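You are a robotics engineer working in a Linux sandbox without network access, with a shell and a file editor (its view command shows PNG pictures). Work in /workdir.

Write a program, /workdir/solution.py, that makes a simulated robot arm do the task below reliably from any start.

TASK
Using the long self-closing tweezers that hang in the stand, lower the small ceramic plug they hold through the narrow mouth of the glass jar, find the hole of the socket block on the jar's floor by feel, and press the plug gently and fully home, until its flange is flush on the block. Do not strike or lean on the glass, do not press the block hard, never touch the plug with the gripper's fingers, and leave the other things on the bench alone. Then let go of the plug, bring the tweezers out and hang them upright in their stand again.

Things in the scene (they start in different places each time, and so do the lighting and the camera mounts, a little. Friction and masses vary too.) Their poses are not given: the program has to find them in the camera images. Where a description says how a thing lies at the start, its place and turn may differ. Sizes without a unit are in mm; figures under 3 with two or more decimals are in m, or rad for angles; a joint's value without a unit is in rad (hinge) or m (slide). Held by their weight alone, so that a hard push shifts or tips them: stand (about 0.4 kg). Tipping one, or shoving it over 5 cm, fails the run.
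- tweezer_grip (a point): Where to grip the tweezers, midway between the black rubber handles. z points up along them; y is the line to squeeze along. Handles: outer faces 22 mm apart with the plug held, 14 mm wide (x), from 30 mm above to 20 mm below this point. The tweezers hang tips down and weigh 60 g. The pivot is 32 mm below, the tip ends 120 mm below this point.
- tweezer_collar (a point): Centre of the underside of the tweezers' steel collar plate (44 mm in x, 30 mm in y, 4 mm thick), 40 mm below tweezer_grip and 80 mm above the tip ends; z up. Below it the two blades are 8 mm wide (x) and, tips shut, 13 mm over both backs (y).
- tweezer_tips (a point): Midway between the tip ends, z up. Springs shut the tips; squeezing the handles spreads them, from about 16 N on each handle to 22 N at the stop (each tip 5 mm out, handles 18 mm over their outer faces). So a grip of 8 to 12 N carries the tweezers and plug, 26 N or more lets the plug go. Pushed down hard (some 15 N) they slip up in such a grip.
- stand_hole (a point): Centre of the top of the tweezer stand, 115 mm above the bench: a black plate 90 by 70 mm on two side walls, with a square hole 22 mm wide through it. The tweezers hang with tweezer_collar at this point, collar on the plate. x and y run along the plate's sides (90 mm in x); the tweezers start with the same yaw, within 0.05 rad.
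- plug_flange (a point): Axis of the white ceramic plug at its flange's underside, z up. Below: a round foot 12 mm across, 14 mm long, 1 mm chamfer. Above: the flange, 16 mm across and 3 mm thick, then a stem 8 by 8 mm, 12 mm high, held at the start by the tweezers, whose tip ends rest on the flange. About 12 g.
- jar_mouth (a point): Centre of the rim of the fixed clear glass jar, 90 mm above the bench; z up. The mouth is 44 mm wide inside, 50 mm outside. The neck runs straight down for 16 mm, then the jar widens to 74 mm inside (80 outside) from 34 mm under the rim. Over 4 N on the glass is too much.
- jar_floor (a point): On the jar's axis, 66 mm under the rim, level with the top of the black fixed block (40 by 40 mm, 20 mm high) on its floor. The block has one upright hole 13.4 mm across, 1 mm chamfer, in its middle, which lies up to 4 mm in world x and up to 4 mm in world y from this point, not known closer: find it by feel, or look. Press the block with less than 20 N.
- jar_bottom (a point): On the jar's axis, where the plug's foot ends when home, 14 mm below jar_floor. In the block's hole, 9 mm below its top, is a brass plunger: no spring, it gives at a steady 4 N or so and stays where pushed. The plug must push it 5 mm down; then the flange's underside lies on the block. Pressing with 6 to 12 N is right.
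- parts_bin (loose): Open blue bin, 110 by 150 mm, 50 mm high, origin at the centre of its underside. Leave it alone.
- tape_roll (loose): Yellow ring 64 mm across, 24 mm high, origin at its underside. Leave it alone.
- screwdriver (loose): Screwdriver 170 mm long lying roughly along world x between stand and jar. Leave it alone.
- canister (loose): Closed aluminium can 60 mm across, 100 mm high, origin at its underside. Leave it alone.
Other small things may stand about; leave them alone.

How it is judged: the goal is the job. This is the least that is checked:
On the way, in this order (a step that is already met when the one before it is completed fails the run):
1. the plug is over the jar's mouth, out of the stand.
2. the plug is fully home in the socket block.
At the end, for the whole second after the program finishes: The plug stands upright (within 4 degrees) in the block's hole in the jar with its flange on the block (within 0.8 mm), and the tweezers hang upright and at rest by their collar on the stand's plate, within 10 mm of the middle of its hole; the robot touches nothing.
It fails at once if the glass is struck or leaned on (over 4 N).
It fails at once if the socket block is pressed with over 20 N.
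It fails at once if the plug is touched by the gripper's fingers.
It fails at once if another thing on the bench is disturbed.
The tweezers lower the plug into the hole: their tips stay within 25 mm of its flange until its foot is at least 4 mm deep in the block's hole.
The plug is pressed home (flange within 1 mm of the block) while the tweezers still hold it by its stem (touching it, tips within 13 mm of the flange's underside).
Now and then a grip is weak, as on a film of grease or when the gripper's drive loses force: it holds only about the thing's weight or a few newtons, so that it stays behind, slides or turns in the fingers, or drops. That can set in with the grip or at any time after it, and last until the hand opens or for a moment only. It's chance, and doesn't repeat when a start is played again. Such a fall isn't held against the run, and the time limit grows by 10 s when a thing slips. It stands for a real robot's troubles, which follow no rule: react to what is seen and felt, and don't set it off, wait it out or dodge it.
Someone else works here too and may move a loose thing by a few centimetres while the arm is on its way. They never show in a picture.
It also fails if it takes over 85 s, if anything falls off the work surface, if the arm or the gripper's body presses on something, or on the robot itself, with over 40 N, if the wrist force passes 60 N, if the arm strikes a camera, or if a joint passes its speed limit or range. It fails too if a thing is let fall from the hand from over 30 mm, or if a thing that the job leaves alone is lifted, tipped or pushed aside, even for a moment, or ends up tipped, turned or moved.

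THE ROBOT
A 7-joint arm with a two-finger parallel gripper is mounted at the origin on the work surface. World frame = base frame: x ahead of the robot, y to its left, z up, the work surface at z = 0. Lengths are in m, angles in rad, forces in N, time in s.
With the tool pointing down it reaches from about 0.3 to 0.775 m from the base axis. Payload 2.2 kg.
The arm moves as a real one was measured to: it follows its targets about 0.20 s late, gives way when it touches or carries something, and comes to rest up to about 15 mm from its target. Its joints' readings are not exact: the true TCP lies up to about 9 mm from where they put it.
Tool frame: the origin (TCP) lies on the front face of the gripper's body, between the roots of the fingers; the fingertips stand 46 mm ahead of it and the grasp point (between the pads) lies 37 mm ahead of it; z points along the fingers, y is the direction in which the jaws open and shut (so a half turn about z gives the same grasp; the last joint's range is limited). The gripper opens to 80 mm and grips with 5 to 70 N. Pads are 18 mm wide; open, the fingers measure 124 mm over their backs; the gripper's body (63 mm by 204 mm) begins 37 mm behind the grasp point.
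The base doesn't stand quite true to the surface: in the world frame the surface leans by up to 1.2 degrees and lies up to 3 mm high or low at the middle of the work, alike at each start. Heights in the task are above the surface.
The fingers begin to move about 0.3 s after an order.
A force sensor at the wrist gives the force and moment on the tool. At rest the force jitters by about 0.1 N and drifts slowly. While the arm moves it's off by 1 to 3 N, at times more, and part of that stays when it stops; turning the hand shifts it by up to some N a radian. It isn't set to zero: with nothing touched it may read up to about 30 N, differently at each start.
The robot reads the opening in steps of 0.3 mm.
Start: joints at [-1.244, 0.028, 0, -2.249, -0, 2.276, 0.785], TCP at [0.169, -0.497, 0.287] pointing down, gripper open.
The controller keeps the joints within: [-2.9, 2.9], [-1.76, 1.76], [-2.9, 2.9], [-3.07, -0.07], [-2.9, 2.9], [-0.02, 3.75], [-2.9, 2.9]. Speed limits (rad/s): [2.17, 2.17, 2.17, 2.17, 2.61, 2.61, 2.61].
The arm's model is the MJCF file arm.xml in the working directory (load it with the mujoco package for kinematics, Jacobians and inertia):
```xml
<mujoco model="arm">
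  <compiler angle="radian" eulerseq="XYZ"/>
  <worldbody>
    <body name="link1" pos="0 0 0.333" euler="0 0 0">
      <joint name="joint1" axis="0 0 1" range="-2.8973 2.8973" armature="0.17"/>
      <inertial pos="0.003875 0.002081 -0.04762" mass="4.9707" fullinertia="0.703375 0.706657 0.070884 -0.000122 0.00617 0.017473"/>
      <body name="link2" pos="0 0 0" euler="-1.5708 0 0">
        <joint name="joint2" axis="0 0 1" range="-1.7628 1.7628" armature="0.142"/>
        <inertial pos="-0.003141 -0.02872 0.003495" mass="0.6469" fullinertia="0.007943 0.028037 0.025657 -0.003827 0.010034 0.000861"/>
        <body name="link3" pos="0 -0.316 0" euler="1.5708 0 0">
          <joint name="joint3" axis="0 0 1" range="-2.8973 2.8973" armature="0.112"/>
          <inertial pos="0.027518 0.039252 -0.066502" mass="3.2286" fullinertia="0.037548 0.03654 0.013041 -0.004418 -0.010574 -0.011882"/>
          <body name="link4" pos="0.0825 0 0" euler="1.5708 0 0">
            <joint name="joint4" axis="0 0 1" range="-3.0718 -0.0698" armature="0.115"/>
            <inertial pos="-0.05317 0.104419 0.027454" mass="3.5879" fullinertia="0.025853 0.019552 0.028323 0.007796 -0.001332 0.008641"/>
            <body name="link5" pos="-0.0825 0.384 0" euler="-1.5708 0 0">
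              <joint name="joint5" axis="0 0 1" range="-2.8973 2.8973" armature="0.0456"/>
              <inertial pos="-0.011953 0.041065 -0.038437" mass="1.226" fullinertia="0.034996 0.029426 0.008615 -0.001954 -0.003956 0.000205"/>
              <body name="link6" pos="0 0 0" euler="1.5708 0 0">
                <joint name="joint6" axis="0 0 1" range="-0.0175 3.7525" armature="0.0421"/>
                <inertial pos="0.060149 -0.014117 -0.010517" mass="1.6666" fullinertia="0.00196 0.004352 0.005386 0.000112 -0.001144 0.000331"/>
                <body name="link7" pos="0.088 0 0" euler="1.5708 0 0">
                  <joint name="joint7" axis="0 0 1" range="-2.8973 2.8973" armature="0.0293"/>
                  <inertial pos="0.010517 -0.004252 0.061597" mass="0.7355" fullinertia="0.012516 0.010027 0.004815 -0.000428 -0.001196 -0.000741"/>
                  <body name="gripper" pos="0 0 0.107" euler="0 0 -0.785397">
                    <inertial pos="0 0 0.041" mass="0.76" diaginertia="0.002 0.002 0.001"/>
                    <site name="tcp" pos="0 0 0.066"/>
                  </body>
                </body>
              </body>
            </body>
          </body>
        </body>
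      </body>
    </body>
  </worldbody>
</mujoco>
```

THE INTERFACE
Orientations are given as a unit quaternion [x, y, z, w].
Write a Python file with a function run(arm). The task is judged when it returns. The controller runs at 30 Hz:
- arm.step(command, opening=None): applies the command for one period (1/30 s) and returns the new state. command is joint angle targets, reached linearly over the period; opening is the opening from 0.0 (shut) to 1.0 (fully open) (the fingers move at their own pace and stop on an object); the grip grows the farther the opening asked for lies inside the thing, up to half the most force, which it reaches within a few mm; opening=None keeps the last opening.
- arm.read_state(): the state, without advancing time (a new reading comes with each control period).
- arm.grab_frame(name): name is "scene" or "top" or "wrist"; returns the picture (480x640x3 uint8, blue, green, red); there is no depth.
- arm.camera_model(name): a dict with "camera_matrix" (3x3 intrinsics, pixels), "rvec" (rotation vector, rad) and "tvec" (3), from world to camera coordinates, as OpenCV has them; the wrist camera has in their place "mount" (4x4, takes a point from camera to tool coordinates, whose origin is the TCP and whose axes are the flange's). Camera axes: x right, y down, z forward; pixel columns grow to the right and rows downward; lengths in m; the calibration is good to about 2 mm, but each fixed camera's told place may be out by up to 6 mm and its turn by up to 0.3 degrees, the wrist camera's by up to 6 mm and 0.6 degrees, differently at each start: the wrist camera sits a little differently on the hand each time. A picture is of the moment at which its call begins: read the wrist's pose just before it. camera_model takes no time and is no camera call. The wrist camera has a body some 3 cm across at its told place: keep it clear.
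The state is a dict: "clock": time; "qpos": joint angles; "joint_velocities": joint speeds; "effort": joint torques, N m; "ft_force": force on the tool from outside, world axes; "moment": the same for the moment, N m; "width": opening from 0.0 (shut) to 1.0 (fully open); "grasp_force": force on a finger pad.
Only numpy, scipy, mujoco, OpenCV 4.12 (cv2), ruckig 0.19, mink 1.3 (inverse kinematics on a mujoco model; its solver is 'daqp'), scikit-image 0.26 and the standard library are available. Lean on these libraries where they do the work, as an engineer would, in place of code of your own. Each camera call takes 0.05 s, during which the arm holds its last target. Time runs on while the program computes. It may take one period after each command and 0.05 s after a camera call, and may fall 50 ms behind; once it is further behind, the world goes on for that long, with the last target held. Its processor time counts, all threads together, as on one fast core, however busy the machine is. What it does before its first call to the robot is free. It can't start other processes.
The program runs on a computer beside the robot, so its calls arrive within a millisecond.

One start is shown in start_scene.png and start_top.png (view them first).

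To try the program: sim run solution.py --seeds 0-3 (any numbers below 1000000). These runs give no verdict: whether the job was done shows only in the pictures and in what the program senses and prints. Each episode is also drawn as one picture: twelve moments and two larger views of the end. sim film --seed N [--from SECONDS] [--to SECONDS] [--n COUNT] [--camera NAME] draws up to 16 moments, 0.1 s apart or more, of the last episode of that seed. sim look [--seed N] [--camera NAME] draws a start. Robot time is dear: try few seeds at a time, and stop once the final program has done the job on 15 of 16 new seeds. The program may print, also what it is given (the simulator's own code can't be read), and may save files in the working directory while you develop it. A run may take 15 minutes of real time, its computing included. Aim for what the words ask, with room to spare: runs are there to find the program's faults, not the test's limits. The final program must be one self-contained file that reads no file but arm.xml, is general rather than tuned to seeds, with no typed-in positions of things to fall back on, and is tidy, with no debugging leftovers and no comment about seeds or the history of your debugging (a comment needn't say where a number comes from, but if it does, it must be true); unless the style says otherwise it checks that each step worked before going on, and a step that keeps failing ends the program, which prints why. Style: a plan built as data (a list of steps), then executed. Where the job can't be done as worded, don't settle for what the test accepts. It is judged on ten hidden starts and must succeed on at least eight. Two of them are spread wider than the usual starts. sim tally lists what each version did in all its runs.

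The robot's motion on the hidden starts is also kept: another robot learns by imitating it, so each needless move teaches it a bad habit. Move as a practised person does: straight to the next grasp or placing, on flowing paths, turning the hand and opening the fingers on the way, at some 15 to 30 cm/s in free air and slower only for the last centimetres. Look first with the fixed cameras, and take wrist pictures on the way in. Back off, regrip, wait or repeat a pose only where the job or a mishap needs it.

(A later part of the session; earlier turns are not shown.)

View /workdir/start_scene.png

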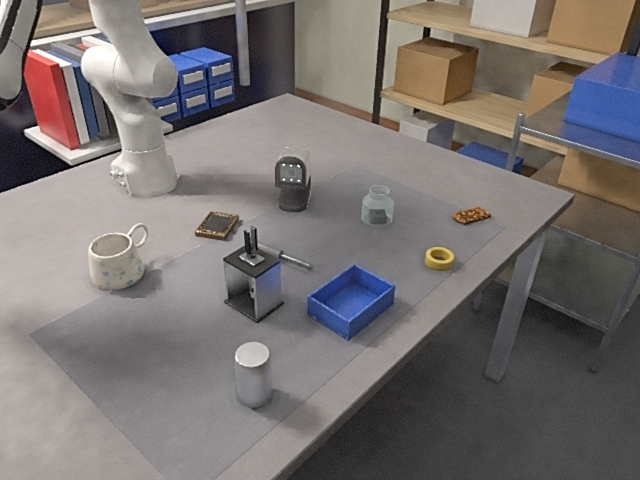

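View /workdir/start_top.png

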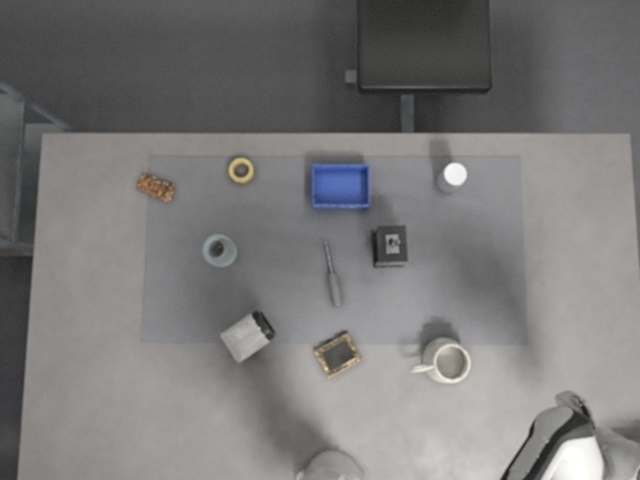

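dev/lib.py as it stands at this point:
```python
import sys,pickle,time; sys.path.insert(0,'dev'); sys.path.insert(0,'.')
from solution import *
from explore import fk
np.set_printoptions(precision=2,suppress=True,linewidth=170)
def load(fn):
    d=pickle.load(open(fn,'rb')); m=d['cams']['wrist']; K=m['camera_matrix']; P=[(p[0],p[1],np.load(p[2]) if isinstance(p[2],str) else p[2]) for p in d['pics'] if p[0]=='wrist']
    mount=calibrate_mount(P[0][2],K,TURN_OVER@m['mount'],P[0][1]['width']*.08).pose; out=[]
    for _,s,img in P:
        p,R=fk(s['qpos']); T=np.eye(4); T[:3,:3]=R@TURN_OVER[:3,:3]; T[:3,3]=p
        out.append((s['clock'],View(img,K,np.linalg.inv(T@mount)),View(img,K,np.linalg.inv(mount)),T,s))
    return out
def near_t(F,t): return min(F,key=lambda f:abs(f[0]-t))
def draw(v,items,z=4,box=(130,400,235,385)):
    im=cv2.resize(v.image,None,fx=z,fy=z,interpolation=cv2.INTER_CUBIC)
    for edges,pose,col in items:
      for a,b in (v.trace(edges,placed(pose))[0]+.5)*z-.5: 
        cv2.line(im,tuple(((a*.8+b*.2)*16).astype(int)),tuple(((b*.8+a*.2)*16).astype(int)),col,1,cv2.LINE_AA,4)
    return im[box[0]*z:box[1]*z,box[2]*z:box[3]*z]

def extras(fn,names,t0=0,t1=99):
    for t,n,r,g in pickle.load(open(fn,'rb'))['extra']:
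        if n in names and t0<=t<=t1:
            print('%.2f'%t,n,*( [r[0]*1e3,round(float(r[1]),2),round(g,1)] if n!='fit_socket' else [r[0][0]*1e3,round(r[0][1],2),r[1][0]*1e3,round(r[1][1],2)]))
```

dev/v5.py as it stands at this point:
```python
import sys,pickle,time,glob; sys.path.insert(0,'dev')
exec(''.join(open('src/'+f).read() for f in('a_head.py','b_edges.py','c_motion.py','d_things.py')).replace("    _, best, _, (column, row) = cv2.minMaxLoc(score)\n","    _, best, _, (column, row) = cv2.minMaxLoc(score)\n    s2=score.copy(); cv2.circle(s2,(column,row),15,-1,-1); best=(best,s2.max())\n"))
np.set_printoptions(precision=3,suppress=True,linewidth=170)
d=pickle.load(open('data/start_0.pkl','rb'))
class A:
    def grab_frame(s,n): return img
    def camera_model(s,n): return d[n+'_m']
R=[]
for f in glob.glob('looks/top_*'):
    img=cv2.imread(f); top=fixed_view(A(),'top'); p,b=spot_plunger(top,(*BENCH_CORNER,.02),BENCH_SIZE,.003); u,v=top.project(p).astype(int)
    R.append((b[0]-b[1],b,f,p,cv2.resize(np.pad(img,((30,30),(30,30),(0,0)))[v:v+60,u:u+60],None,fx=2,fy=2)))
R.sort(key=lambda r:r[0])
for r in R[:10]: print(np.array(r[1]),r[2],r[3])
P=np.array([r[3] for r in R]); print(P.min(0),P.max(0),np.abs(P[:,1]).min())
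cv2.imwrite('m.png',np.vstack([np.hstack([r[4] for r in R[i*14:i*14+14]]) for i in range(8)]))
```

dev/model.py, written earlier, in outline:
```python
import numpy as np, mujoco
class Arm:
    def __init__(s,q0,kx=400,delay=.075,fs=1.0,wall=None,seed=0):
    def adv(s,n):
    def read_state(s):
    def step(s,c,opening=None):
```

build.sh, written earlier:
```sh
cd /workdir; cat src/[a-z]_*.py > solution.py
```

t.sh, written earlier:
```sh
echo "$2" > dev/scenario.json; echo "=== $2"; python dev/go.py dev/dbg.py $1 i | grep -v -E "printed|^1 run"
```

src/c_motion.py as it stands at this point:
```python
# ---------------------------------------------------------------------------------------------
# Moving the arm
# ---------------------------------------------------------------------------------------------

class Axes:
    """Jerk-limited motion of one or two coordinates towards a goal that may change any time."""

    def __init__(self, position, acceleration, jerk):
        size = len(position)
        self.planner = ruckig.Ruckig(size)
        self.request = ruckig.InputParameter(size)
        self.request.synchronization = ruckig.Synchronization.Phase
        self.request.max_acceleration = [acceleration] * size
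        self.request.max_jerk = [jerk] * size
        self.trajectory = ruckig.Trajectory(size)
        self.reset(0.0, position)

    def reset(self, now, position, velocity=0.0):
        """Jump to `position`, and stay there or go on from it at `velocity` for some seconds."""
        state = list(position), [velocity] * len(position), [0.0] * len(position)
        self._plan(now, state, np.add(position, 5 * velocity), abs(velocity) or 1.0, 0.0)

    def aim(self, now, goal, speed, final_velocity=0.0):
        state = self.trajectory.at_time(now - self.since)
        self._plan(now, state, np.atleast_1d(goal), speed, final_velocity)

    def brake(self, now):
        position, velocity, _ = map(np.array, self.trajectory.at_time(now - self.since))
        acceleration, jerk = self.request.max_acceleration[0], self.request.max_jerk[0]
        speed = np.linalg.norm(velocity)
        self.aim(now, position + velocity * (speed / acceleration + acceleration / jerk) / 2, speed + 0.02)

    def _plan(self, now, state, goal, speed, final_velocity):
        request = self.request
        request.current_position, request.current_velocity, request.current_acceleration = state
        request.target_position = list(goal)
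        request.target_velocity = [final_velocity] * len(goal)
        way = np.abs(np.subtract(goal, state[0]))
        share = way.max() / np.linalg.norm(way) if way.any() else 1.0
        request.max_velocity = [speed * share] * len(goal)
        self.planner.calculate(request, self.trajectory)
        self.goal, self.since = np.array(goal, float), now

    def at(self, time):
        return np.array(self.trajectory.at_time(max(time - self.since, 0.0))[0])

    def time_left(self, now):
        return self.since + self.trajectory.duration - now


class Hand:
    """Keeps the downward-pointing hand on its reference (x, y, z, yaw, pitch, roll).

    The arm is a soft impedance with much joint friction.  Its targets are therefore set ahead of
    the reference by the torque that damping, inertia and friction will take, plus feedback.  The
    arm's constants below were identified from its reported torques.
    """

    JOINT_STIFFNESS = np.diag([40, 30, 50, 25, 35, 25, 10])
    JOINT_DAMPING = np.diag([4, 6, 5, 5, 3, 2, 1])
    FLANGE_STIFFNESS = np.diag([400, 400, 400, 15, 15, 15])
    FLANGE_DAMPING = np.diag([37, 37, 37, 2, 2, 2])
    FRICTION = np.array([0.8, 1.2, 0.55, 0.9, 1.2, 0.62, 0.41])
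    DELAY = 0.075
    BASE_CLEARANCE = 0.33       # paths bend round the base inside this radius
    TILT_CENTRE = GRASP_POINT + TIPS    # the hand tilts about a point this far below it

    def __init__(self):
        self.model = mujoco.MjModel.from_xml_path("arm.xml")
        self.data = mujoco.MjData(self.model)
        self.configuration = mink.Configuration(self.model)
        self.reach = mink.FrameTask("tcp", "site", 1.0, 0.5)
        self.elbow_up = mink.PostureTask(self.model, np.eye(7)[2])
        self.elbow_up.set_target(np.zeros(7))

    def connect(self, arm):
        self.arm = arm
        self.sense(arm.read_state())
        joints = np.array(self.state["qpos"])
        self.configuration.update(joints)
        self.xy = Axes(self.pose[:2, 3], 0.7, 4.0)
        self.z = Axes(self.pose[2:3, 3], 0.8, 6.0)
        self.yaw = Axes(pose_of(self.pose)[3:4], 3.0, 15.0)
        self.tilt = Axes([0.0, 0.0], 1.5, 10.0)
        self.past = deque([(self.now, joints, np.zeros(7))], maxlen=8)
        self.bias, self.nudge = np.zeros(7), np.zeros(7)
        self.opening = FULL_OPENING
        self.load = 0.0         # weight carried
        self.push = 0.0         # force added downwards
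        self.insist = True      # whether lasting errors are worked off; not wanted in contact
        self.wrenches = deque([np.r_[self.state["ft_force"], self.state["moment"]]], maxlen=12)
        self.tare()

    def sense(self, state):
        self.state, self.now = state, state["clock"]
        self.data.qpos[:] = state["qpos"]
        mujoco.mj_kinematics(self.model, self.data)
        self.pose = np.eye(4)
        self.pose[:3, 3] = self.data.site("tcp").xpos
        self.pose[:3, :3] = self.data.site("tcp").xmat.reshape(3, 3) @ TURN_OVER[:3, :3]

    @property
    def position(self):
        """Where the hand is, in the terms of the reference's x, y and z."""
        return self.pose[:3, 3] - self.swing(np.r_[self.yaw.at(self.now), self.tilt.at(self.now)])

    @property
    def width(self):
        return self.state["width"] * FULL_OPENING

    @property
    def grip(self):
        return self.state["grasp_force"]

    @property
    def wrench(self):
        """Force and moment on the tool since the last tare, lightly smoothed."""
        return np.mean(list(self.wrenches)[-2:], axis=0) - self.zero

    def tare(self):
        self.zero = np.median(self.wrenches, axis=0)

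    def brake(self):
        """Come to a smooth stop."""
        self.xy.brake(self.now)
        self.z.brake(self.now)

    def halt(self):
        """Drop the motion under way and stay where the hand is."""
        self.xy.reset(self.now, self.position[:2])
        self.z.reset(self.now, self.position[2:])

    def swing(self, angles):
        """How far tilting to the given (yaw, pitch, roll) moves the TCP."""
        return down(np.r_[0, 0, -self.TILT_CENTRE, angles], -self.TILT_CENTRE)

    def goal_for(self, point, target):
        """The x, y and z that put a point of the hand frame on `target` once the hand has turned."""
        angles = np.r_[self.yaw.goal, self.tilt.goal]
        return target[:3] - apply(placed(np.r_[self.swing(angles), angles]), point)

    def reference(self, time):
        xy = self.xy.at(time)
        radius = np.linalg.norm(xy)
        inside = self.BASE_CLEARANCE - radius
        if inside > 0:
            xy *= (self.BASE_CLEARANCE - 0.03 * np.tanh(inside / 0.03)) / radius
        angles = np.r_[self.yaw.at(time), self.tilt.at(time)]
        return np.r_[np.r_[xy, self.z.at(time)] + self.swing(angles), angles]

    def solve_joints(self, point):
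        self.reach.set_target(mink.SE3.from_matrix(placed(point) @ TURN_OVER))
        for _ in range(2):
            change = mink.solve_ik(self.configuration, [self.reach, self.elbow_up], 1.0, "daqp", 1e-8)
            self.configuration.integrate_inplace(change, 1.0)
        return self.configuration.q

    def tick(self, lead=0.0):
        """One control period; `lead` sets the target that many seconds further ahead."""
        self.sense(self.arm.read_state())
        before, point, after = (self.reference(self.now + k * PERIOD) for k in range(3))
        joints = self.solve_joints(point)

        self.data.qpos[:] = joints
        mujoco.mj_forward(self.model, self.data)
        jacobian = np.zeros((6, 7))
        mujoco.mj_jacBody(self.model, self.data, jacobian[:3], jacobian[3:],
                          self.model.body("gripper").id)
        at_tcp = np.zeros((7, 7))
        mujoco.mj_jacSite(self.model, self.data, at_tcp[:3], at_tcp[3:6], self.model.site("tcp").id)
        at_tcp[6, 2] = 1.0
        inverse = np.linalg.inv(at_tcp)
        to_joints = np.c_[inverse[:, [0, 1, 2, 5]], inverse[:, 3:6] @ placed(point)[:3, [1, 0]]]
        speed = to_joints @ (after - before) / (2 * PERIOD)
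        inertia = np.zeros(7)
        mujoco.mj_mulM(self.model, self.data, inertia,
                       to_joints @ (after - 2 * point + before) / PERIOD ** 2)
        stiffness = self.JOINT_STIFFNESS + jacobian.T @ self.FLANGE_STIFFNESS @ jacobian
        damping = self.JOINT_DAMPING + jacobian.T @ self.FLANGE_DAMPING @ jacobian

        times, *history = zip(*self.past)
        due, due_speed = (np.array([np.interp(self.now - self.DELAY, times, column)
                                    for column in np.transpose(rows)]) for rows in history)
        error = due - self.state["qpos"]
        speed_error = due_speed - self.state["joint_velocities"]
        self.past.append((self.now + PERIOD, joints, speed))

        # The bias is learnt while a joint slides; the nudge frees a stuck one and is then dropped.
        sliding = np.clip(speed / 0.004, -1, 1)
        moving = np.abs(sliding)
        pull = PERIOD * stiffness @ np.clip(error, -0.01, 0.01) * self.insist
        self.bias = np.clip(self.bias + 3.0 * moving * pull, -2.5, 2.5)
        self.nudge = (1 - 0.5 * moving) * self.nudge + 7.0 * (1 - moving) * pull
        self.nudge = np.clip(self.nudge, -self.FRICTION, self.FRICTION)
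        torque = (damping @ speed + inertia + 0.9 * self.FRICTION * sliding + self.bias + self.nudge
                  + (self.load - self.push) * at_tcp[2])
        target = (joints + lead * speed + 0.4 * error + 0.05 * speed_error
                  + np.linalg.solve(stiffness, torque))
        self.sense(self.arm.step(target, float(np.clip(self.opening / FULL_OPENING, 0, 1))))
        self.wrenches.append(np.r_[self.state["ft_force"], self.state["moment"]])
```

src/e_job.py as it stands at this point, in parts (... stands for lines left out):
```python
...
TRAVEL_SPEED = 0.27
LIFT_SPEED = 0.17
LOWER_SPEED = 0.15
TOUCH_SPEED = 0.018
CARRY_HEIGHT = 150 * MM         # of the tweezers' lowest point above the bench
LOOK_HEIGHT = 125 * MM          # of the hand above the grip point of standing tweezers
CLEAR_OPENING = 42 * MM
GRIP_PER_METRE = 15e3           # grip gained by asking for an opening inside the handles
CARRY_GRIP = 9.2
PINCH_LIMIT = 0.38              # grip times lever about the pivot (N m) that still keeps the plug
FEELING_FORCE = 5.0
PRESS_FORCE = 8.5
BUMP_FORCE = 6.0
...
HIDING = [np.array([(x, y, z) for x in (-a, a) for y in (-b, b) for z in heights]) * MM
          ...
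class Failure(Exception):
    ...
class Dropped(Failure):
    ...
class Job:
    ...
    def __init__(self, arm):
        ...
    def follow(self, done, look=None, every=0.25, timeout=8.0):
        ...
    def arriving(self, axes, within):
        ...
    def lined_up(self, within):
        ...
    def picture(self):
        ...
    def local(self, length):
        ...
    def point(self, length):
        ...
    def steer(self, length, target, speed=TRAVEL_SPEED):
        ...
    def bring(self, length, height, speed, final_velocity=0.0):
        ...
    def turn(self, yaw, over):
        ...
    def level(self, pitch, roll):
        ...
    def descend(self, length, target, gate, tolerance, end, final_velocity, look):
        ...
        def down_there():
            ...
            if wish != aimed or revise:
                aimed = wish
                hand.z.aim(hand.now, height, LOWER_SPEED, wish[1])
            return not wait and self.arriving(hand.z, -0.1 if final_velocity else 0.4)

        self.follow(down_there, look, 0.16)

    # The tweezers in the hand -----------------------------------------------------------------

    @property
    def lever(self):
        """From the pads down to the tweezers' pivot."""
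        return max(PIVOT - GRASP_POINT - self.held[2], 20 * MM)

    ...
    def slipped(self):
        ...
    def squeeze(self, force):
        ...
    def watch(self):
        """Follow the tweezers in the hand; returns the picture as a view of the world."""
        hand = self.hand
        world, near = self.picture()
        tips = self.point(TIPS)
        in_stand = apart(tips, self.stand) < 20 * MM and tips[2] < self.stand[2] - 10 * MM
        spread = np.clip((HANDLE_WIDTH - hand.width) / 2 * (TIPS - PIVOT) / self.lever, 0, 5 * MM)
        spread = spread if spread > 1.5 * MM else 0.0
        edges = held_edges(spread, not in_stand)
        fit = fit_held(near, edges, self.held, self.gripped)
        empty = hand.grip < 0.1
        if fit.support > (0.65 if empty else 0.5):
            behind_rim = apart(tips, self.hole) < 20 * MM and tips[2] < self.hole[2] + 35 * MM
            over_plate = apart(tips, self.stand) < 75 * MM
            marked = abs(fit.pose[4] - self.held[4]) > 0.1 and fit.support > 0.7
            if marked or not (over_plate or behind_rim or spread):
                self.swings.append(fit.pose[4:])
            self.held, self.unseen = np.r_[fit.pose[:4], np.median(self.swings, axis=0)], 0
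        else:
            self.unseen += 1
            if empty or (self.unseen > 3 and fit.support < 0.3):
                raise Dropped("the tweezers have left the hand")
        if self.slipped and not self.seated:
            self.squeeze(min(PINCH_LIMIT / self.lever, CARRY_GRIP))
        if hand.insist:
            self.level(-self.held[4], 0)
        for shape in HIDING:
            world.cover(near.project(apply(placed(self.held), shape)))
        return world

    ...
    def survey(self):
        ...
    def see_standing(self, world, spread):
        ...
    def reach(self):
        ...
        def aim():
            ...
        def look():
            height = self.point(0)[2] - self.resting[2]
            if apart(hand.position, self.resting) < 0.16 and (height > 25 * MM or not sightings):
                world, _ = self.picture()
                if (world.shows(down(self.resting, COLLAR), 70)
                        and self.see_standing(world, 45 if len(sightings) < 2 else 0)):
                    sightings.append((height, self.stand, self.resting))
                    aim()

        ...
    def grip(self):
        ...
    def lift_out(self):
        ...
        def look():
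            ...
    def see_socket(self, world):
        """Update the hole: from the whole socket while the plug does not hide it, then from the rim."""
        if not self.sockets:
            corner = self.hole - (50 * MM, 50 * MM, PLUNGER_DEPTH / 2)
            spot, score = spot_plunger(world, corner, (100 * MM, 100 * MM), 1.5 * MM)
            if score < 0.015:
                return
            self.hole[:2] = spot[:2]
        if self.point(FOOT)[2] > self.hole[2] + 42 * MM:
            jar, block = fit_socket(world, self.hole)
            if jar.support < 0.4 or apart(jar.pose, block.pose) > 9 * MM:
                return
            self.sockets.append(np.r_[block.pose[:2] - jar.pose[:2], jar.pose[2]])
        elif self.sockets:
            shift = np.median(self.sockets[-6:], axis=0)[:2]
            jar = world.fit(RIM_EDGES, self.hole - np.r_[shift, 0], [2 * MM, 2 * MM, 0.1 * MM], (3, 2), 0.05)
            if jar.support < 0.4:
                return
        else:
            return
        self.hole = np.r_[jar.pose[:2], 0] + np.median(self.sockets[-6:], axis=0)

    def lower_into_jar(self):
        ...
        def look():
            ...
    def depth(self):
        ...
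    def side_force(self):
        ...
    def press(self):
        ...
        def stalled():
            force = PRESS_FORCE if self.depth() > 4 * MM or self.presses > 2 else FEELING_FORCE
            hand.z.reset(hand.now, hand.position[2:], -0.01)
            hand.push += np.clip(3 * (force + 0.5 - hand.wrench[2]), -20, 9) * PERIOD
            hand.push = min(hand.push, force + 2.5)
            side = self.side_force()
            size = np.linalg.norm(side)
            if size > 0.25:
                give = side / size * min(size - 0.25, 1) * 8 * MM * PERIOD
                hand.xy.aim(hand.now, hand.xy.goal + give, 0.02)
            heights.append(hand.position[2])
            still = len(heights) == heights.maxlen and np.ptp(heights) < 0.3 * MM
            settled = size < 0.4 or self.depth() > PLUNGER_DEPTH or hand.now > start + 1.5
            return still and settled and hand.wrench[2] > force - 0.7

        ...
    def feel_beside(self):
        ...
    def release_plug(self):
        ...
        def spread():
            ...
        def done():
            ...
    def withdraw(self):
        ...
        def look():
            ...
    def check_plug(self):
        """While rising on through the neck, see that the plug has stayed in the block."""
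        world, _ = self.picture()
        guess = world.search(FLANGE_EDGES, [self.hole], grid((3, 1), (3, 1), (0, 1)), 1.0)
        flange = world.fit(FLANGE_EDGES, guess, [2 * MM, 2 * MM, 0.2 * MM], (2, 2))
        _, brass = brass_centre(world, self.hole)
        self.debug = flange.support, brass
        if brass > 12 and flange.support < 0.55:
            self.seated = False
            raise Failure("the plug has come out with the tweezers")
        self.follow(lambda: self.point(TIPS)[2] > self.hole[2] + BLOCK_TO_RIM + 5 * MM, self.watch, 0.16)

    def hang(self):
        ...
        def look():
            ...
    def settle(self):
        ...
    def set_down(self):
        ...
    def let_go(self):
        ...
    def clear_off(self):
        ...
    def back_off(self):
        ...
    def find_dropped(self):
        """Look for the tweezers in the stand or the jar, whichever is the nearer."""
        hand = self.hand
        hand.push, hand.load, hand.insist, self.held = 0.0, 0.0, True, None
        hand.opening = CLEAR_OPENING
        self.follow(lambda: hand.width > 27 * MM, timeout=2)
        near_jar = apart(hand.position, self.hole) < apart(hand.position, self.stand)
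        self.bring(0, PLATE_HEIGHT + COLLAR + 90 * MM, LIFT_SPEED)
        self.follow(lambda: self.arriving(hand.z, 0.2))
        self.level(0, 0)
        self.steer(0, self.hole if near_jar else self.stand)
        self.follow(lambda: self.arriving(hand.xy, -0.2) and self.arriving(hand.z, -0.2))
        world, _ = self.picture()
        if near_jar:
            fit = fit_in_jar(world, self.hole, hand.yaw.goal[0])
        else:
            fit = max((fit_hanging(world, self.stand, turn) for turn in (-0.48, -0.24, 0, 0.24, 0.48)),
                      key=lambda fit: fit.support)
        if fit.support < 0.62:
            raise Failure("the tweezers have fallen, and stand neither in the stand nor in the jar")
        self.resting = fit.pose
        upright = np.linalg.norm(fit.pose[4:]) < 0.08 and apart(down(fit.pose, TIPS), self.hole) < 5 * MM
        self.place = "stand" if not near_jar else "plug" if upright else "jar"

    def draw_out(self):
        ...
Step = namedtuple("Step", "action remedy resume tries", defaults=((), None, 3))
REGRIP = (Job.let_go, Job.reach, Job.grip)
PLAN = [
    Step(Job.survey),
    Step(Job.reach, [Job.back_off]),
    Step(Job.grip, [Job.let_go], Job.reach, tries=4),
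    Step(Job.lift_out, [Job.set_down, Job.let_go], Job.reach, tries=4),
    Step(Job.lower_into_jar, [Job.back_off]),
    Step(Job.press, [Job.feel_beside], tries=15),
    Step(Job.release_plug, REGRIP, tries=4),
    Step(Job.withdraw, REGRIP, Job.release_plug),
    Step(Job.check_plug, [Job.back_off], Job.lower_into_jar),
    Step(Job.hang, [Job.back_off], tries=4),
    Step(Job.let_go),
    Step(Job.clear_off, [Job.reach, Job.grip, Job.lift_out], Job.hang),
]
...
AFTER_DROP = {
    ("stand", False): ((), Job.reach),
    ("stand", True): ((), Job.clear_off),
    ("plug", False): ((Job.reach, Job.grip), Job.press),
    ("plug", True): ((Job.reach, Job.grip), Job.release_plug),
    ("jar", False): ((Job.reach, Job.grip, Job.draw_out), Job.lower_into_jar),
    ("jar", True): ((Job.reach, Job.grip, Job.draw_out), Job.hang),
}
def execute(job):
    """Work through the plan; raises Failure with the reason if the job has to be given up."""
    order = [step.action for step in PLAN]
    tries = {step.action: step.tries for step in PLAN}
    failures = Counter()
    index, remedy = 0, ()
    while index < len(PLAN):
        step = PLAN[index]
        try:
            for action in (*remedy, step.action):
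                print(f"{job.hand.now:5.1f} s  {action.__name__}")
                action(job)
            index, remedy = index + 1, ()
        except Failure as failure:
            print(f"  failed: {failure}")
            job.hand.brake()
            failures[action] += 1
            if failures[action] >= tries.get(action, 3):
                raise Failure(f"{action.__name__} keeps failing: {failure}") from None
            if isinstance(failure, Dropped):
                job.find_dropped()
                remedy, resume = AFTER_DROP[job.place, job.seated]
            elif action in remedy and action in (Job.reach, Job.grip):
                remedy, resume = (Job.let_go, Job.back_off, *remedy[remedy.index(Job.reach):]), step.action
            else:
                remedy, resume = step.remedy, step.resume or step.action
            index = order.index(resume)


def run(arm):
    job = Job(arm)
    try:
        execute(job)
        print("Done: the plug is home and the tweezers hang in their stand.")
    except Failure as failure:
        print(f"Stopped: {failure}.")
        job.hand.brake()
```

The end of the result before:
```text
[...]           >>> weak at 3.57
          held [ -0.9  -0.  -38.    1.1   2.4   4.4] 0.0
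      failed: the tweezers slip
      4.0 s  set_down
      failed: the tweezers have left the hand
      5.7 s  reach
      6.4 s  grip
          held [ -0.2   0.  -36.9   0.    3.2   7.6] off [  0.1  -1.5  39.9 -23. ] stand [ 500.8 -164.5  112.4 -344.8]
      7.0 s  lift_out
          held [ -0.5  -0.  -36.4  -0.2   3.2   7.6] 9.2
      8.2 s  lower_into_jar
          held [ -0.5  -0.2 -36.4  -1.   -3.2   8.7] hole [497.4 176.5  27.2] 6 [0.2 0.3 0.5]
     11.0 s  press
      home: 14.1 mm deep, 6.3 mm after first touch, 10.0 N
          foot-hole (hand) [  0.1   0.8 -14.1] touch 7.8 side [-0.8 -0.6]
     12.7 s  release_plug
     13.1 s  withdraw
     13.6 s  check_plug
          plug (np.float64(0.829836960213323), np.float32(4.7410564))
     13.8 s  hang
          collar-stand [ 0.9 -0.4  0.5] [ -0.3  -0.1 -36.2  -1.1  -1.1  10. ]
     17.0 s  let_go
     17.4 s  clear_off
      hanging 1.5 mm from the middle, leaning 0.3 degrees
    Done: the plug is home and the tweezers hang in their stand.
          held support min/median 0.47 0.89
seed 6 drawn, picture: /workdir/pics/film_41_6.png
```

```bash
cd /workdir; F='held \[|foot-hole|plug \(|survey|support min'; sh dev/t.sh 6 '{"when":"j.seated and h.grip>14","mm":23.5,"fake":0}' | grep -vE "$F"; sh dev/t.sh 10 '{"when":"j.seated","mm":21.6}' | grep -vE "$F"; sh dev/t.sh 6 '{"when":"j.held is not None and j.point(S.FOOT)[2]>.13","mm":22.035,"fake":1}' | grep -vE "survey"
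```

```text
=== {"when":"j.seated and h.grip>14","mm":23.5,"fake":0}
seed 6: ran (20.59 s, 0.81 s of it while the program computed)
  peaks (forces smoothed over 0.04 s; joint_speed as a share of its limit): {'wrist_N': 9.08, 'joint_speed': 0.91}
      0.2 s  reach
      2.6 s  grip
      3.3 s  lift_out
      4.4 s  lower_into_jar
      7.2 s  press
      home: 14.5 mm deep, 5.1 mm after first touch, 9.5 N
      8.9 s  release_plug
          >>> weak at 9.28
      9.3 s  withdraw
      9.9 s  check_plug
      failed: the tweezers have left the hand
     11.2 s  reach
     13.5 s  grip
     14.1 s  draw_out
     15.5 s  hang
          collar-stand [ 1.1  0.6 48.4] [ -5.8   0.4 -53.4   7.3 -52.5 -14. ]
      failed: the tweezers have left the hand
    Stopped: the tweezers have fallen, and stand neither in the stand nor in the jar.
seed 6 drawn, picture: /workdir/pics/film_42_6.png
=== {"when":"j.seated","mm":21.6}
seed 10: ran (18.07 s, 0.07 s of it while the program computed)
  peaks (forces smoothed over 0.04 s; joint_speed as a share of its limit): {'wrist_N': 8.97, 'joint_speed': 0.34}
      0.2 s  reach
      3.1 s  grip
      3.8 s  lift_out
      4.9 s  lower_into_jar
      7.5 s  press
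      home: 13.8 mm deep, 5.9 mm after first touch, 9.5 N
      9.1 s  release_plug
          >>> weak at 9.08
      failed: the tips do not open at a grip of 7.2 N
     10.3 s  let_go
     10.7 s  reach
     10.8 s  grip
     11.4 s  release_plug
     11.8 s  withdraw
     12.3 s  check_plug
     12.5 s  hang
          collar-stand [ 0.3 -0.6  0.5] [ -0.2   0.2 -35.2   0.4 -15.1  -1.2]
     15.6 s  let_go
     16.0 s  clear_off
      hanging 2.1 mm from the middle, leaning 0.3 degrees
    Done: the plug is home and the tweezers hang in their stand.
seed 10 drawn, picture: /workdir/pics/film_43_10.png
=== {"when":"j.held is not None and j.point(S.FOOT)[2]>.13","mm":22.035,"fake":1}
seed 6: ran (17.51 s, 0.06 s of it while the program computed)
  peaks (forces smoothed over 0.04 s; joint_speed as a share of its limit): {'wrist_N': 13.69, 'joint_speed': 0.26}
      0.2 s  reach
      2.6 s  grip
          held [ -0.8   0.  -36.8   0.    3.    4.5] off [ -1.7  -0.8  39.9 -34.7] stand [ 500.8 -164.5  112.3 -343.8]
      3.3 s  lift_out
          held [ -0.9  -0.1 -36.1   3.8   3.    4.5] 9.2
      4.4 s  lower_into_jar
          >>> weak at 4.53
          held [ -0.9  -0.1 -53.3  -0.7  -3.7   3.9] hole [497.2 176.5  26.7] 5 [0.3 0.4 0.7]
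      7.1 s  press
      home: 14.6 mm deep, 6.3 mm after first touch, 14.5 N
          foot-hole (hand) [ -1.2  -1.3 -14.7] touch 8.3 side [-2.9 -1.9]
      9.4 s  release_plug
      failed: the tweezers have slipped
      9.6 s  let_go
     10.0 s  reach
     10.1 s  grip
          held [ -0.2   0.  -36.    0.    4.3  15.5] off [ -5.6 340.2  36.6 -34.3] stand [ 500.8 -164.5  112.3 -343.8]
     10.7 s  release_plug
     11.1 s  withdraw
     11.7 s  check_plug
          plug (np.float64(0.9848825812418848), np.float32(4.618197))
     11.8 s  hang
          collar-stand [ 0.7 -0.7 -0.5] [ -0.1  -0.1 -35.6  -1.7  -3.3  12.7]
     15.1 s  let_go
     15.5 s  clear_off
      hanging 2.6 mm from the middle, leaning 0.4 degrees
    Done: the plug is home and the tweezers hang in their stand.
          held support min/median 0.78 0.9
seed 6 drawn, picture: /workdir/pics/film_44_6.png
```

```bash
cd /workdir; python - <<'E'
def rep(a,b):
    global s
    assert a in s,a
    s=s.replace(a,b)
s=open('src/c_motion.py').read()
rep('''        self.state, self.now = state, state["clock"]
''','''        """Take in a reading.  The reference's clock `now` waits out long computations."""
        self.now += min(state["clock"] - self.state["clock"], 0.1)
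        self.state = state
''')
rep('''        self.sense(arm.read_state())
        joints''','''        self.now, self.state = 0.0, arm.read_state()
        self.sense(self.state)
        joints''')
open('src/c_motion.py','w').write(s)
s=open('src/e_job.py').read()
rep('''            hand.push += np.clip(3 * (force + 0.5 - hand.wrench[2]), -20, 9) * PERIOD
            hand.push = min(hand.push, force + 2.5)
''','''            rate = -9 if hand.sinking > 0.02 else np.clip(3 * (force + 0.5 - hand.wrench[2]), -20, 9)
            hand.push = np.clip(hand.push + rate * PERIOD, 0, force + 2.5)
''')
rep('''{job.hand.now:5.1f} s''','''{job.hand.state['clock']:5.1f} s''')
open('src/e_job.py','w').write(s)
s=open('src/c_motion.py').read()
rep('''        target = (joints + lead''','''        self.sinking = -at_tcp[2] @ self.state["joint_velocities"]
        target = (joints + lead''')
rep("        self.load = 0.0  ","        self.sinking = 0.0      # measured speed downwards\n        self.load = 0.0  ")
open('src/c_motion.py','w').write(s)
E
sh dev/build.sh; sh dev/t.sh 6 '{"when":"j.seated and h.grip>14","mm":23.5,"fake":0}'; python - <<'E'
import sys; sys.path.insert(0,'dev')
from lib import *
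extras('data/i_6.pkl',('fit_held','fit_in_jar'),9.2)
F=load('data/i_6.pkl'); F=[f for f in F if f[0]>11]; ims=[draw(f[1],[],1,(80,480,160,480)) for f in F[::2][:12]]; ims+=[ims[0]*0]*(12-len(ims)); print([round(f[0],1) for f in F[::2]])
cv2.imwrite('m.png',np.vstack([np.hstack(ims[:6]),np.hstack(ims[6:])]))
E
```

View /workdir/m.png

```text
=== {"when":"j.seated and h.grip>14","mm":23.5,"fake":0}
seed 6: ran (21.17 s, 0.82 s of it while the program computed)
  peaks (forces smoothed over 0.04 s; joint_speed as a share of its limit): {'wrist_N': 9.15, 'joint_speed': 0.39}
      0.0 s  survey
      0.2 s  reach
      2.6 s  grip
          held [ -0.9   0.  -37.1   0.    2.4   3.4] off [ -1.8  -0.8  39.9 -29.7] stand [ 500.8 -164.4  112.4 -345.2]
      3.3 s  lift_out
          held [ -1.2  -0.1 -36.5  -0.9   2.4   3.4] 9.2
      4.4 s  lower_into_jar
          held [ -1.2  -0.1 -36.5  -3.1  -5.2   7.3] hole [497.2 176.4  27.3] 6 [0.3 0.3 0.5]
      7.2 s  press
      home: 14.3 mm deep, 5.0 mm after first touch, 9.5 N
          foot-hole (hand) [  0.2   0.3 -14.3] touch 9.3 side [-0.6 -0.5]
      8.9 s  release_plug
          >>> weak at 9.13
      9.3 s  withdraw
      9.8 s  check_plug
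          plug (np.float64(0.721056869079784), np.float32(4.555779))
      failed: the tweezers have left the hand
     11.2 s  reach
     13.4 s  grip
          held [ -0.4   0.  -37.5   0.   30.8   1.3] off [ 16.2 376.8  43.5 -64.4] stand [ 500.8 -164.4  112.4 -345.2]
     14.1 s  draw_out
     15.2 s  hang
          collar-stand [ 2.5 -0.3 -1.1] [ -0.6  -0.  -42.7   0.7 124.6  -0.3]
     18.7 s  let_go
     19.1 s  clear_off
      hanging 5.3 mm from the middle, leaning 0.1 degrees
    Done: the plug is home and the tweezers hang in their stand.
          held support min/median 0.54 0.87
seed 6 drawn, picture: /workdir/pics/film_45_6.png
9.25 fit_held [ -2.69   0.   -38.49   1.67 -16.06   6.56] 0.85 34.9
9.43 fit_held [ -0.87  -0.07 -36.93  -0.15  30.55   6.82] 0.66 34.9
9.62 fit_held [ -0.95   0.2  -38.59   1.5    0.19   1.09] 0.76 0.1
9.88 fit_held [  3.72   0.56 -65.06   3.97 322.82   0.42] 0.54 0.0
11.10 fit_in_jar [ 515.41  211.53  155.27 -403.51   19.1  -356.04] 0.83 0.0
14.52 fit_held [ -3.8    0.04 -41.5    1.19  -1.34  -2.58] 0.88 14.5
14.60 fit_held [ -3.78   0.02 -41.5    3.01  -1.16  -2.53] 0.89 14.5
14.82 fit_held [ -3.84   0.02 -41.6    2.33  -0.85  -2.36] 0.92 14.5
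15.03 fit_held [ -3.94   0.04 -41.61   2.07  -1.77  -2.68] 0.92 14.5
15.25 fit_held [ -0.7   -0.25 -37.43   0.73  12.42  -2.24] 0.77 14.5
15.47 fit_held [ -3.84  -0.04 -41.41   1.6   -1.47  -2.1 ] 0.95 14.5
15.68 fit_held [ -3.69  -0.06 -41.25   1.72  -1.87  -1.28] 0.91 14.5
15.90 fit_held [ -3.82  -0.07 -41.55   5.42  -1.65  -1.68] 0.91 14.5
16.12 fit_held [ -5.19   0.02 -43.28   1.83  -9.7   -2.06] 0.8 14.5
16.30 fit_held [ -4.08   0.02 -41.71   1.09  -5.46  -1.  ] 0.84 14.5
16.48 fit_held [ -0.59  -0.16 -38.21  -0.38  58.49   0.13] 0.67 14.5
16.67 fit_held [ -3.88  -0.03 -41.42   1.71  -7.42   3.14] 0.87 14.5
16.85 fit_held [ -4.9    0.04 -42.41  -0.96 -28.83   4.46] 0.91 14.5
17.03 fit_held [ -4.83   0.04 -42.31  -0.02 -28.26   4.38] 0.9 14.5
17.22 fit_held [ -4.96   0.04 -42.39  -0.07 -30.57   2.93] 0.86 14.5
17.40 fit_held [ -0.64  -0.08 -42.74   2.29 125.81   0.5 ] 0.74 14.5
17.58 fit_held [ -0.64  -0.03 -42.74   0.74 124.59  -0.31] 0.75 14.5
[11.2, 12.0, 12.3, 12.7, 13.0, 13.4, 15.3, 15.7, 16.1, 16.6, 17.0, 17.3, 17.7, 18.1, 19.8]
```

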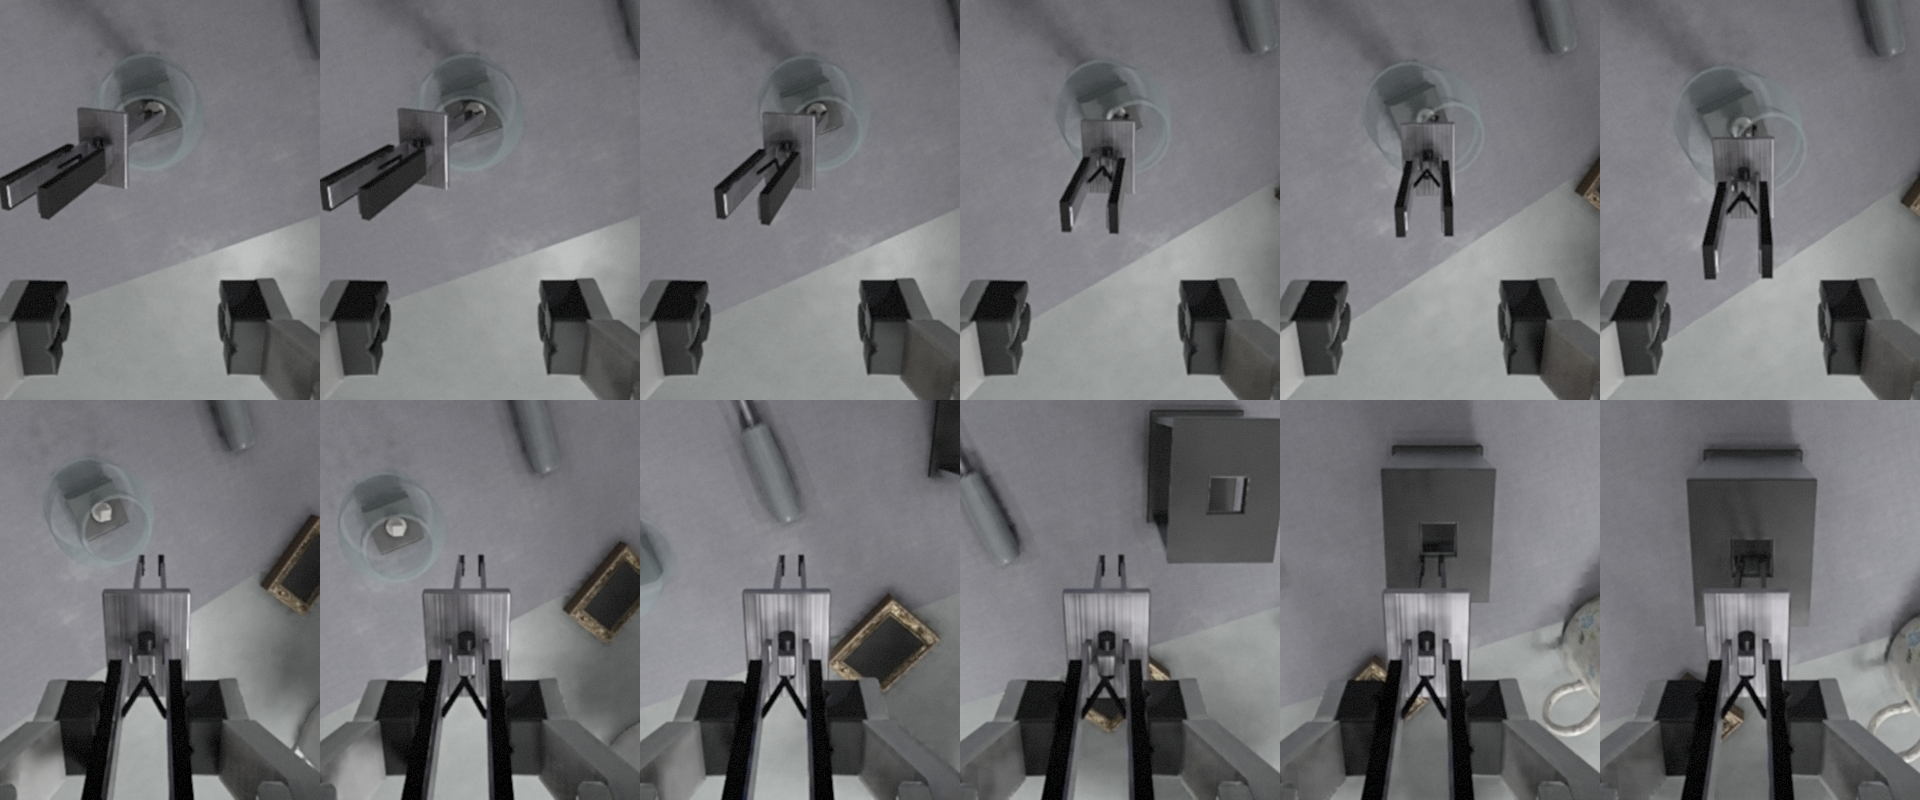

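```bash
cd /workdir; rm dev/inject.py.bak 2>/dev/null; mv dev/inject.py dev/inject_off.py; python - <<'E'
def rep(a,b):
    global s
    assert a in s,a
    s=s.replace(a,b)
s=open('src/e_job.py').read()
rep("> 0.1 and fit.support > 0.7\n","> 0.1 and fit.support > 0.8 and not in_stand\n")
rep('''            self.held, self.unseen = np.r_''','''            if abs(fit.pose[0] - self.gripped[0]) > 2 * MM and fit.support > 0.85 and not in_stand:
                self.gripped[0] = fit.pose[0]
            self.held, self.unseen = np.r_''')
rep('''                if (world.shows(down(self.resting, COLLAR), 70)
                        and self.see_standing(world, 45 if len(sightings) < 2 else 0)):
''','''                if world.shows(down(self.resting, COLLAR), 70) and (
                        (len(sightings) > 1 and self.see_standing(world, 0))
                        or self.see_standing(world, 45)):
''')
rep("(50 * MM, 50 * MM, PLUNGER","(60 * MM, 60 * MM, PLUNGER"); rep("(100 * MM, 100 * MM)","(120 * MM, 120 * MM)")
s=s.replace("self.sockets[-6:]","self.sockets[-5:]")
rep("        self.debug = flange.support, brass\n","")
rep('''        job.hand.brake()
''' if False else '''        print(f"Stopped: {failure}.")
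        job.hand.brake()
''','''        print(f"Stopped: {failure}.")
        job.come_to_rest()
''')
rep('''    # The tweezers in the hand ---''','''    def come_to_rest(self):
        hand = self.hand
        hand.push = 0.0
        hand.brake()
        self.follow(lambda: self.arriving(hand.xy, -0.2) and self.arriving(hand.z, -0.2))

    # The tweezers in the hand ---''')
open('src/e_job.py','w').write(s)
E
sh dev/build.sh; cat >> dev/v5.py <<'E'
print(np.sort(np.linalg.norm(P[:,:2],axis=1))[[0,1,2,-5,-4,-3,-2,-1]])
E
python dev/v5.py | tail -1
cat > dev/fuzz.py <<'E'
from lib import *
from model import Arm
rng=np.random.default_rng(0); bad=0; N=0
for dim,acc,j in ((2,.7,4.),(1,.8,6.)):
    a=Axes(np.zeros(dim)+.5,acc,j); t=0
    for k in range(150000):
        t+=rng.choice([1/30,.0834,.2,.6]); N+=1
        try:
            r=rng.random()
            if r<.05: a.brake(t)
            elif r<.1: a.reset(t,a.at(t),rng.choice([0,-.01]) if dim==1 else 0.)
            else: a.aim(t,(a.goal if rng.random()<.7 else a.at(t))+rng.normal(size=dim)*10**rng.uniform(-6,-.7),rng.choice([.02,.03,.15,.27]),rng.choice([0,-.018]) if dim==1 else 0.)
        except Exception as e:
            bad+=1
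            if bad<3: print(dim,str(e)[:300])
            a.reset(t,np.zeros(dim)+.5)
print(bad,N)
Q0=np.array([-1.244,0.028,0,-2.249,0,2.276,.785])
for tgt in ([.69,.35],[.68,-.39],[.33,.1],[.33,.4]):
    h=Hand(); h.connect(Arm(Q0)); E=[];V=[];Q=[]
    for xy,z in ((tgt,.287),(tgt,.335),(tgt,.18),(tgt,.31)):
        h.xy.aim(h.now,xy,.27); h.z.aim(h.now,z,.16); h.yaw.aim(h.now,0,1.2)
        while max(h.xy.time_left(h.now),h.z.time_left(h.now))>-.2:
            h.tick(); E.append(np.linalg.norm(h.reference(h.now-.075)[:2]-h.position[:2])); V.append(np.abs(h.state['joint_velocities']).max()); Q.append(h.state['qpos'][3])
    print(tgt,np.hypot(*tgt).round(3),'err',round(max(E)*1e3,1),'v',round(max(V),2),'j4',round(min(Q),2),round(max(Q),2))
E
python dev/fuzz.py
```

```text
[0.423 0.451 0.456 0.712 0.715 0.721 0.722 0.73 ]
1 
[ruckig] error in step 1, dof: 0 input: 
inp.synchronization = Synchronization.Phase
inp.current_position = [-44.97064591169381]
inp.current_velocity = [0.001262796375078261]
inp.current_acceleration = [-0.6124978012213098]
inp.target_position = [-44.99280290118573]
inp.target_velocity = [-0.018]
i
1 
[ruckig] error in step 1, dof: 0 input: 
inp.synchronization = Synchronization.Phase
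inp.current_position = [-38.73195022968653]
inp.current_velocity = [-0.001262796375078261]
inp.current_acceleration = [0.6124978012213098]
inp.target_position = [-38.72595283439443]
inp.target_velocity = [-0.018]
i
2 300000
[0.69, 0.35] 0.774 err 1.2 v 1.42 j4 -2.64 -0.83
[0.68, -0.39] 0.784 err 1.2 v 1.36 j4 -2.25 -0.61
[0.33, 0.1] 0.345 err 1.6 v 0.93 j4 -2.92 -2.25
[0.33, 0.4] 0.519 err 1.8 v 1.06 j4 -2.94 -2.21
```

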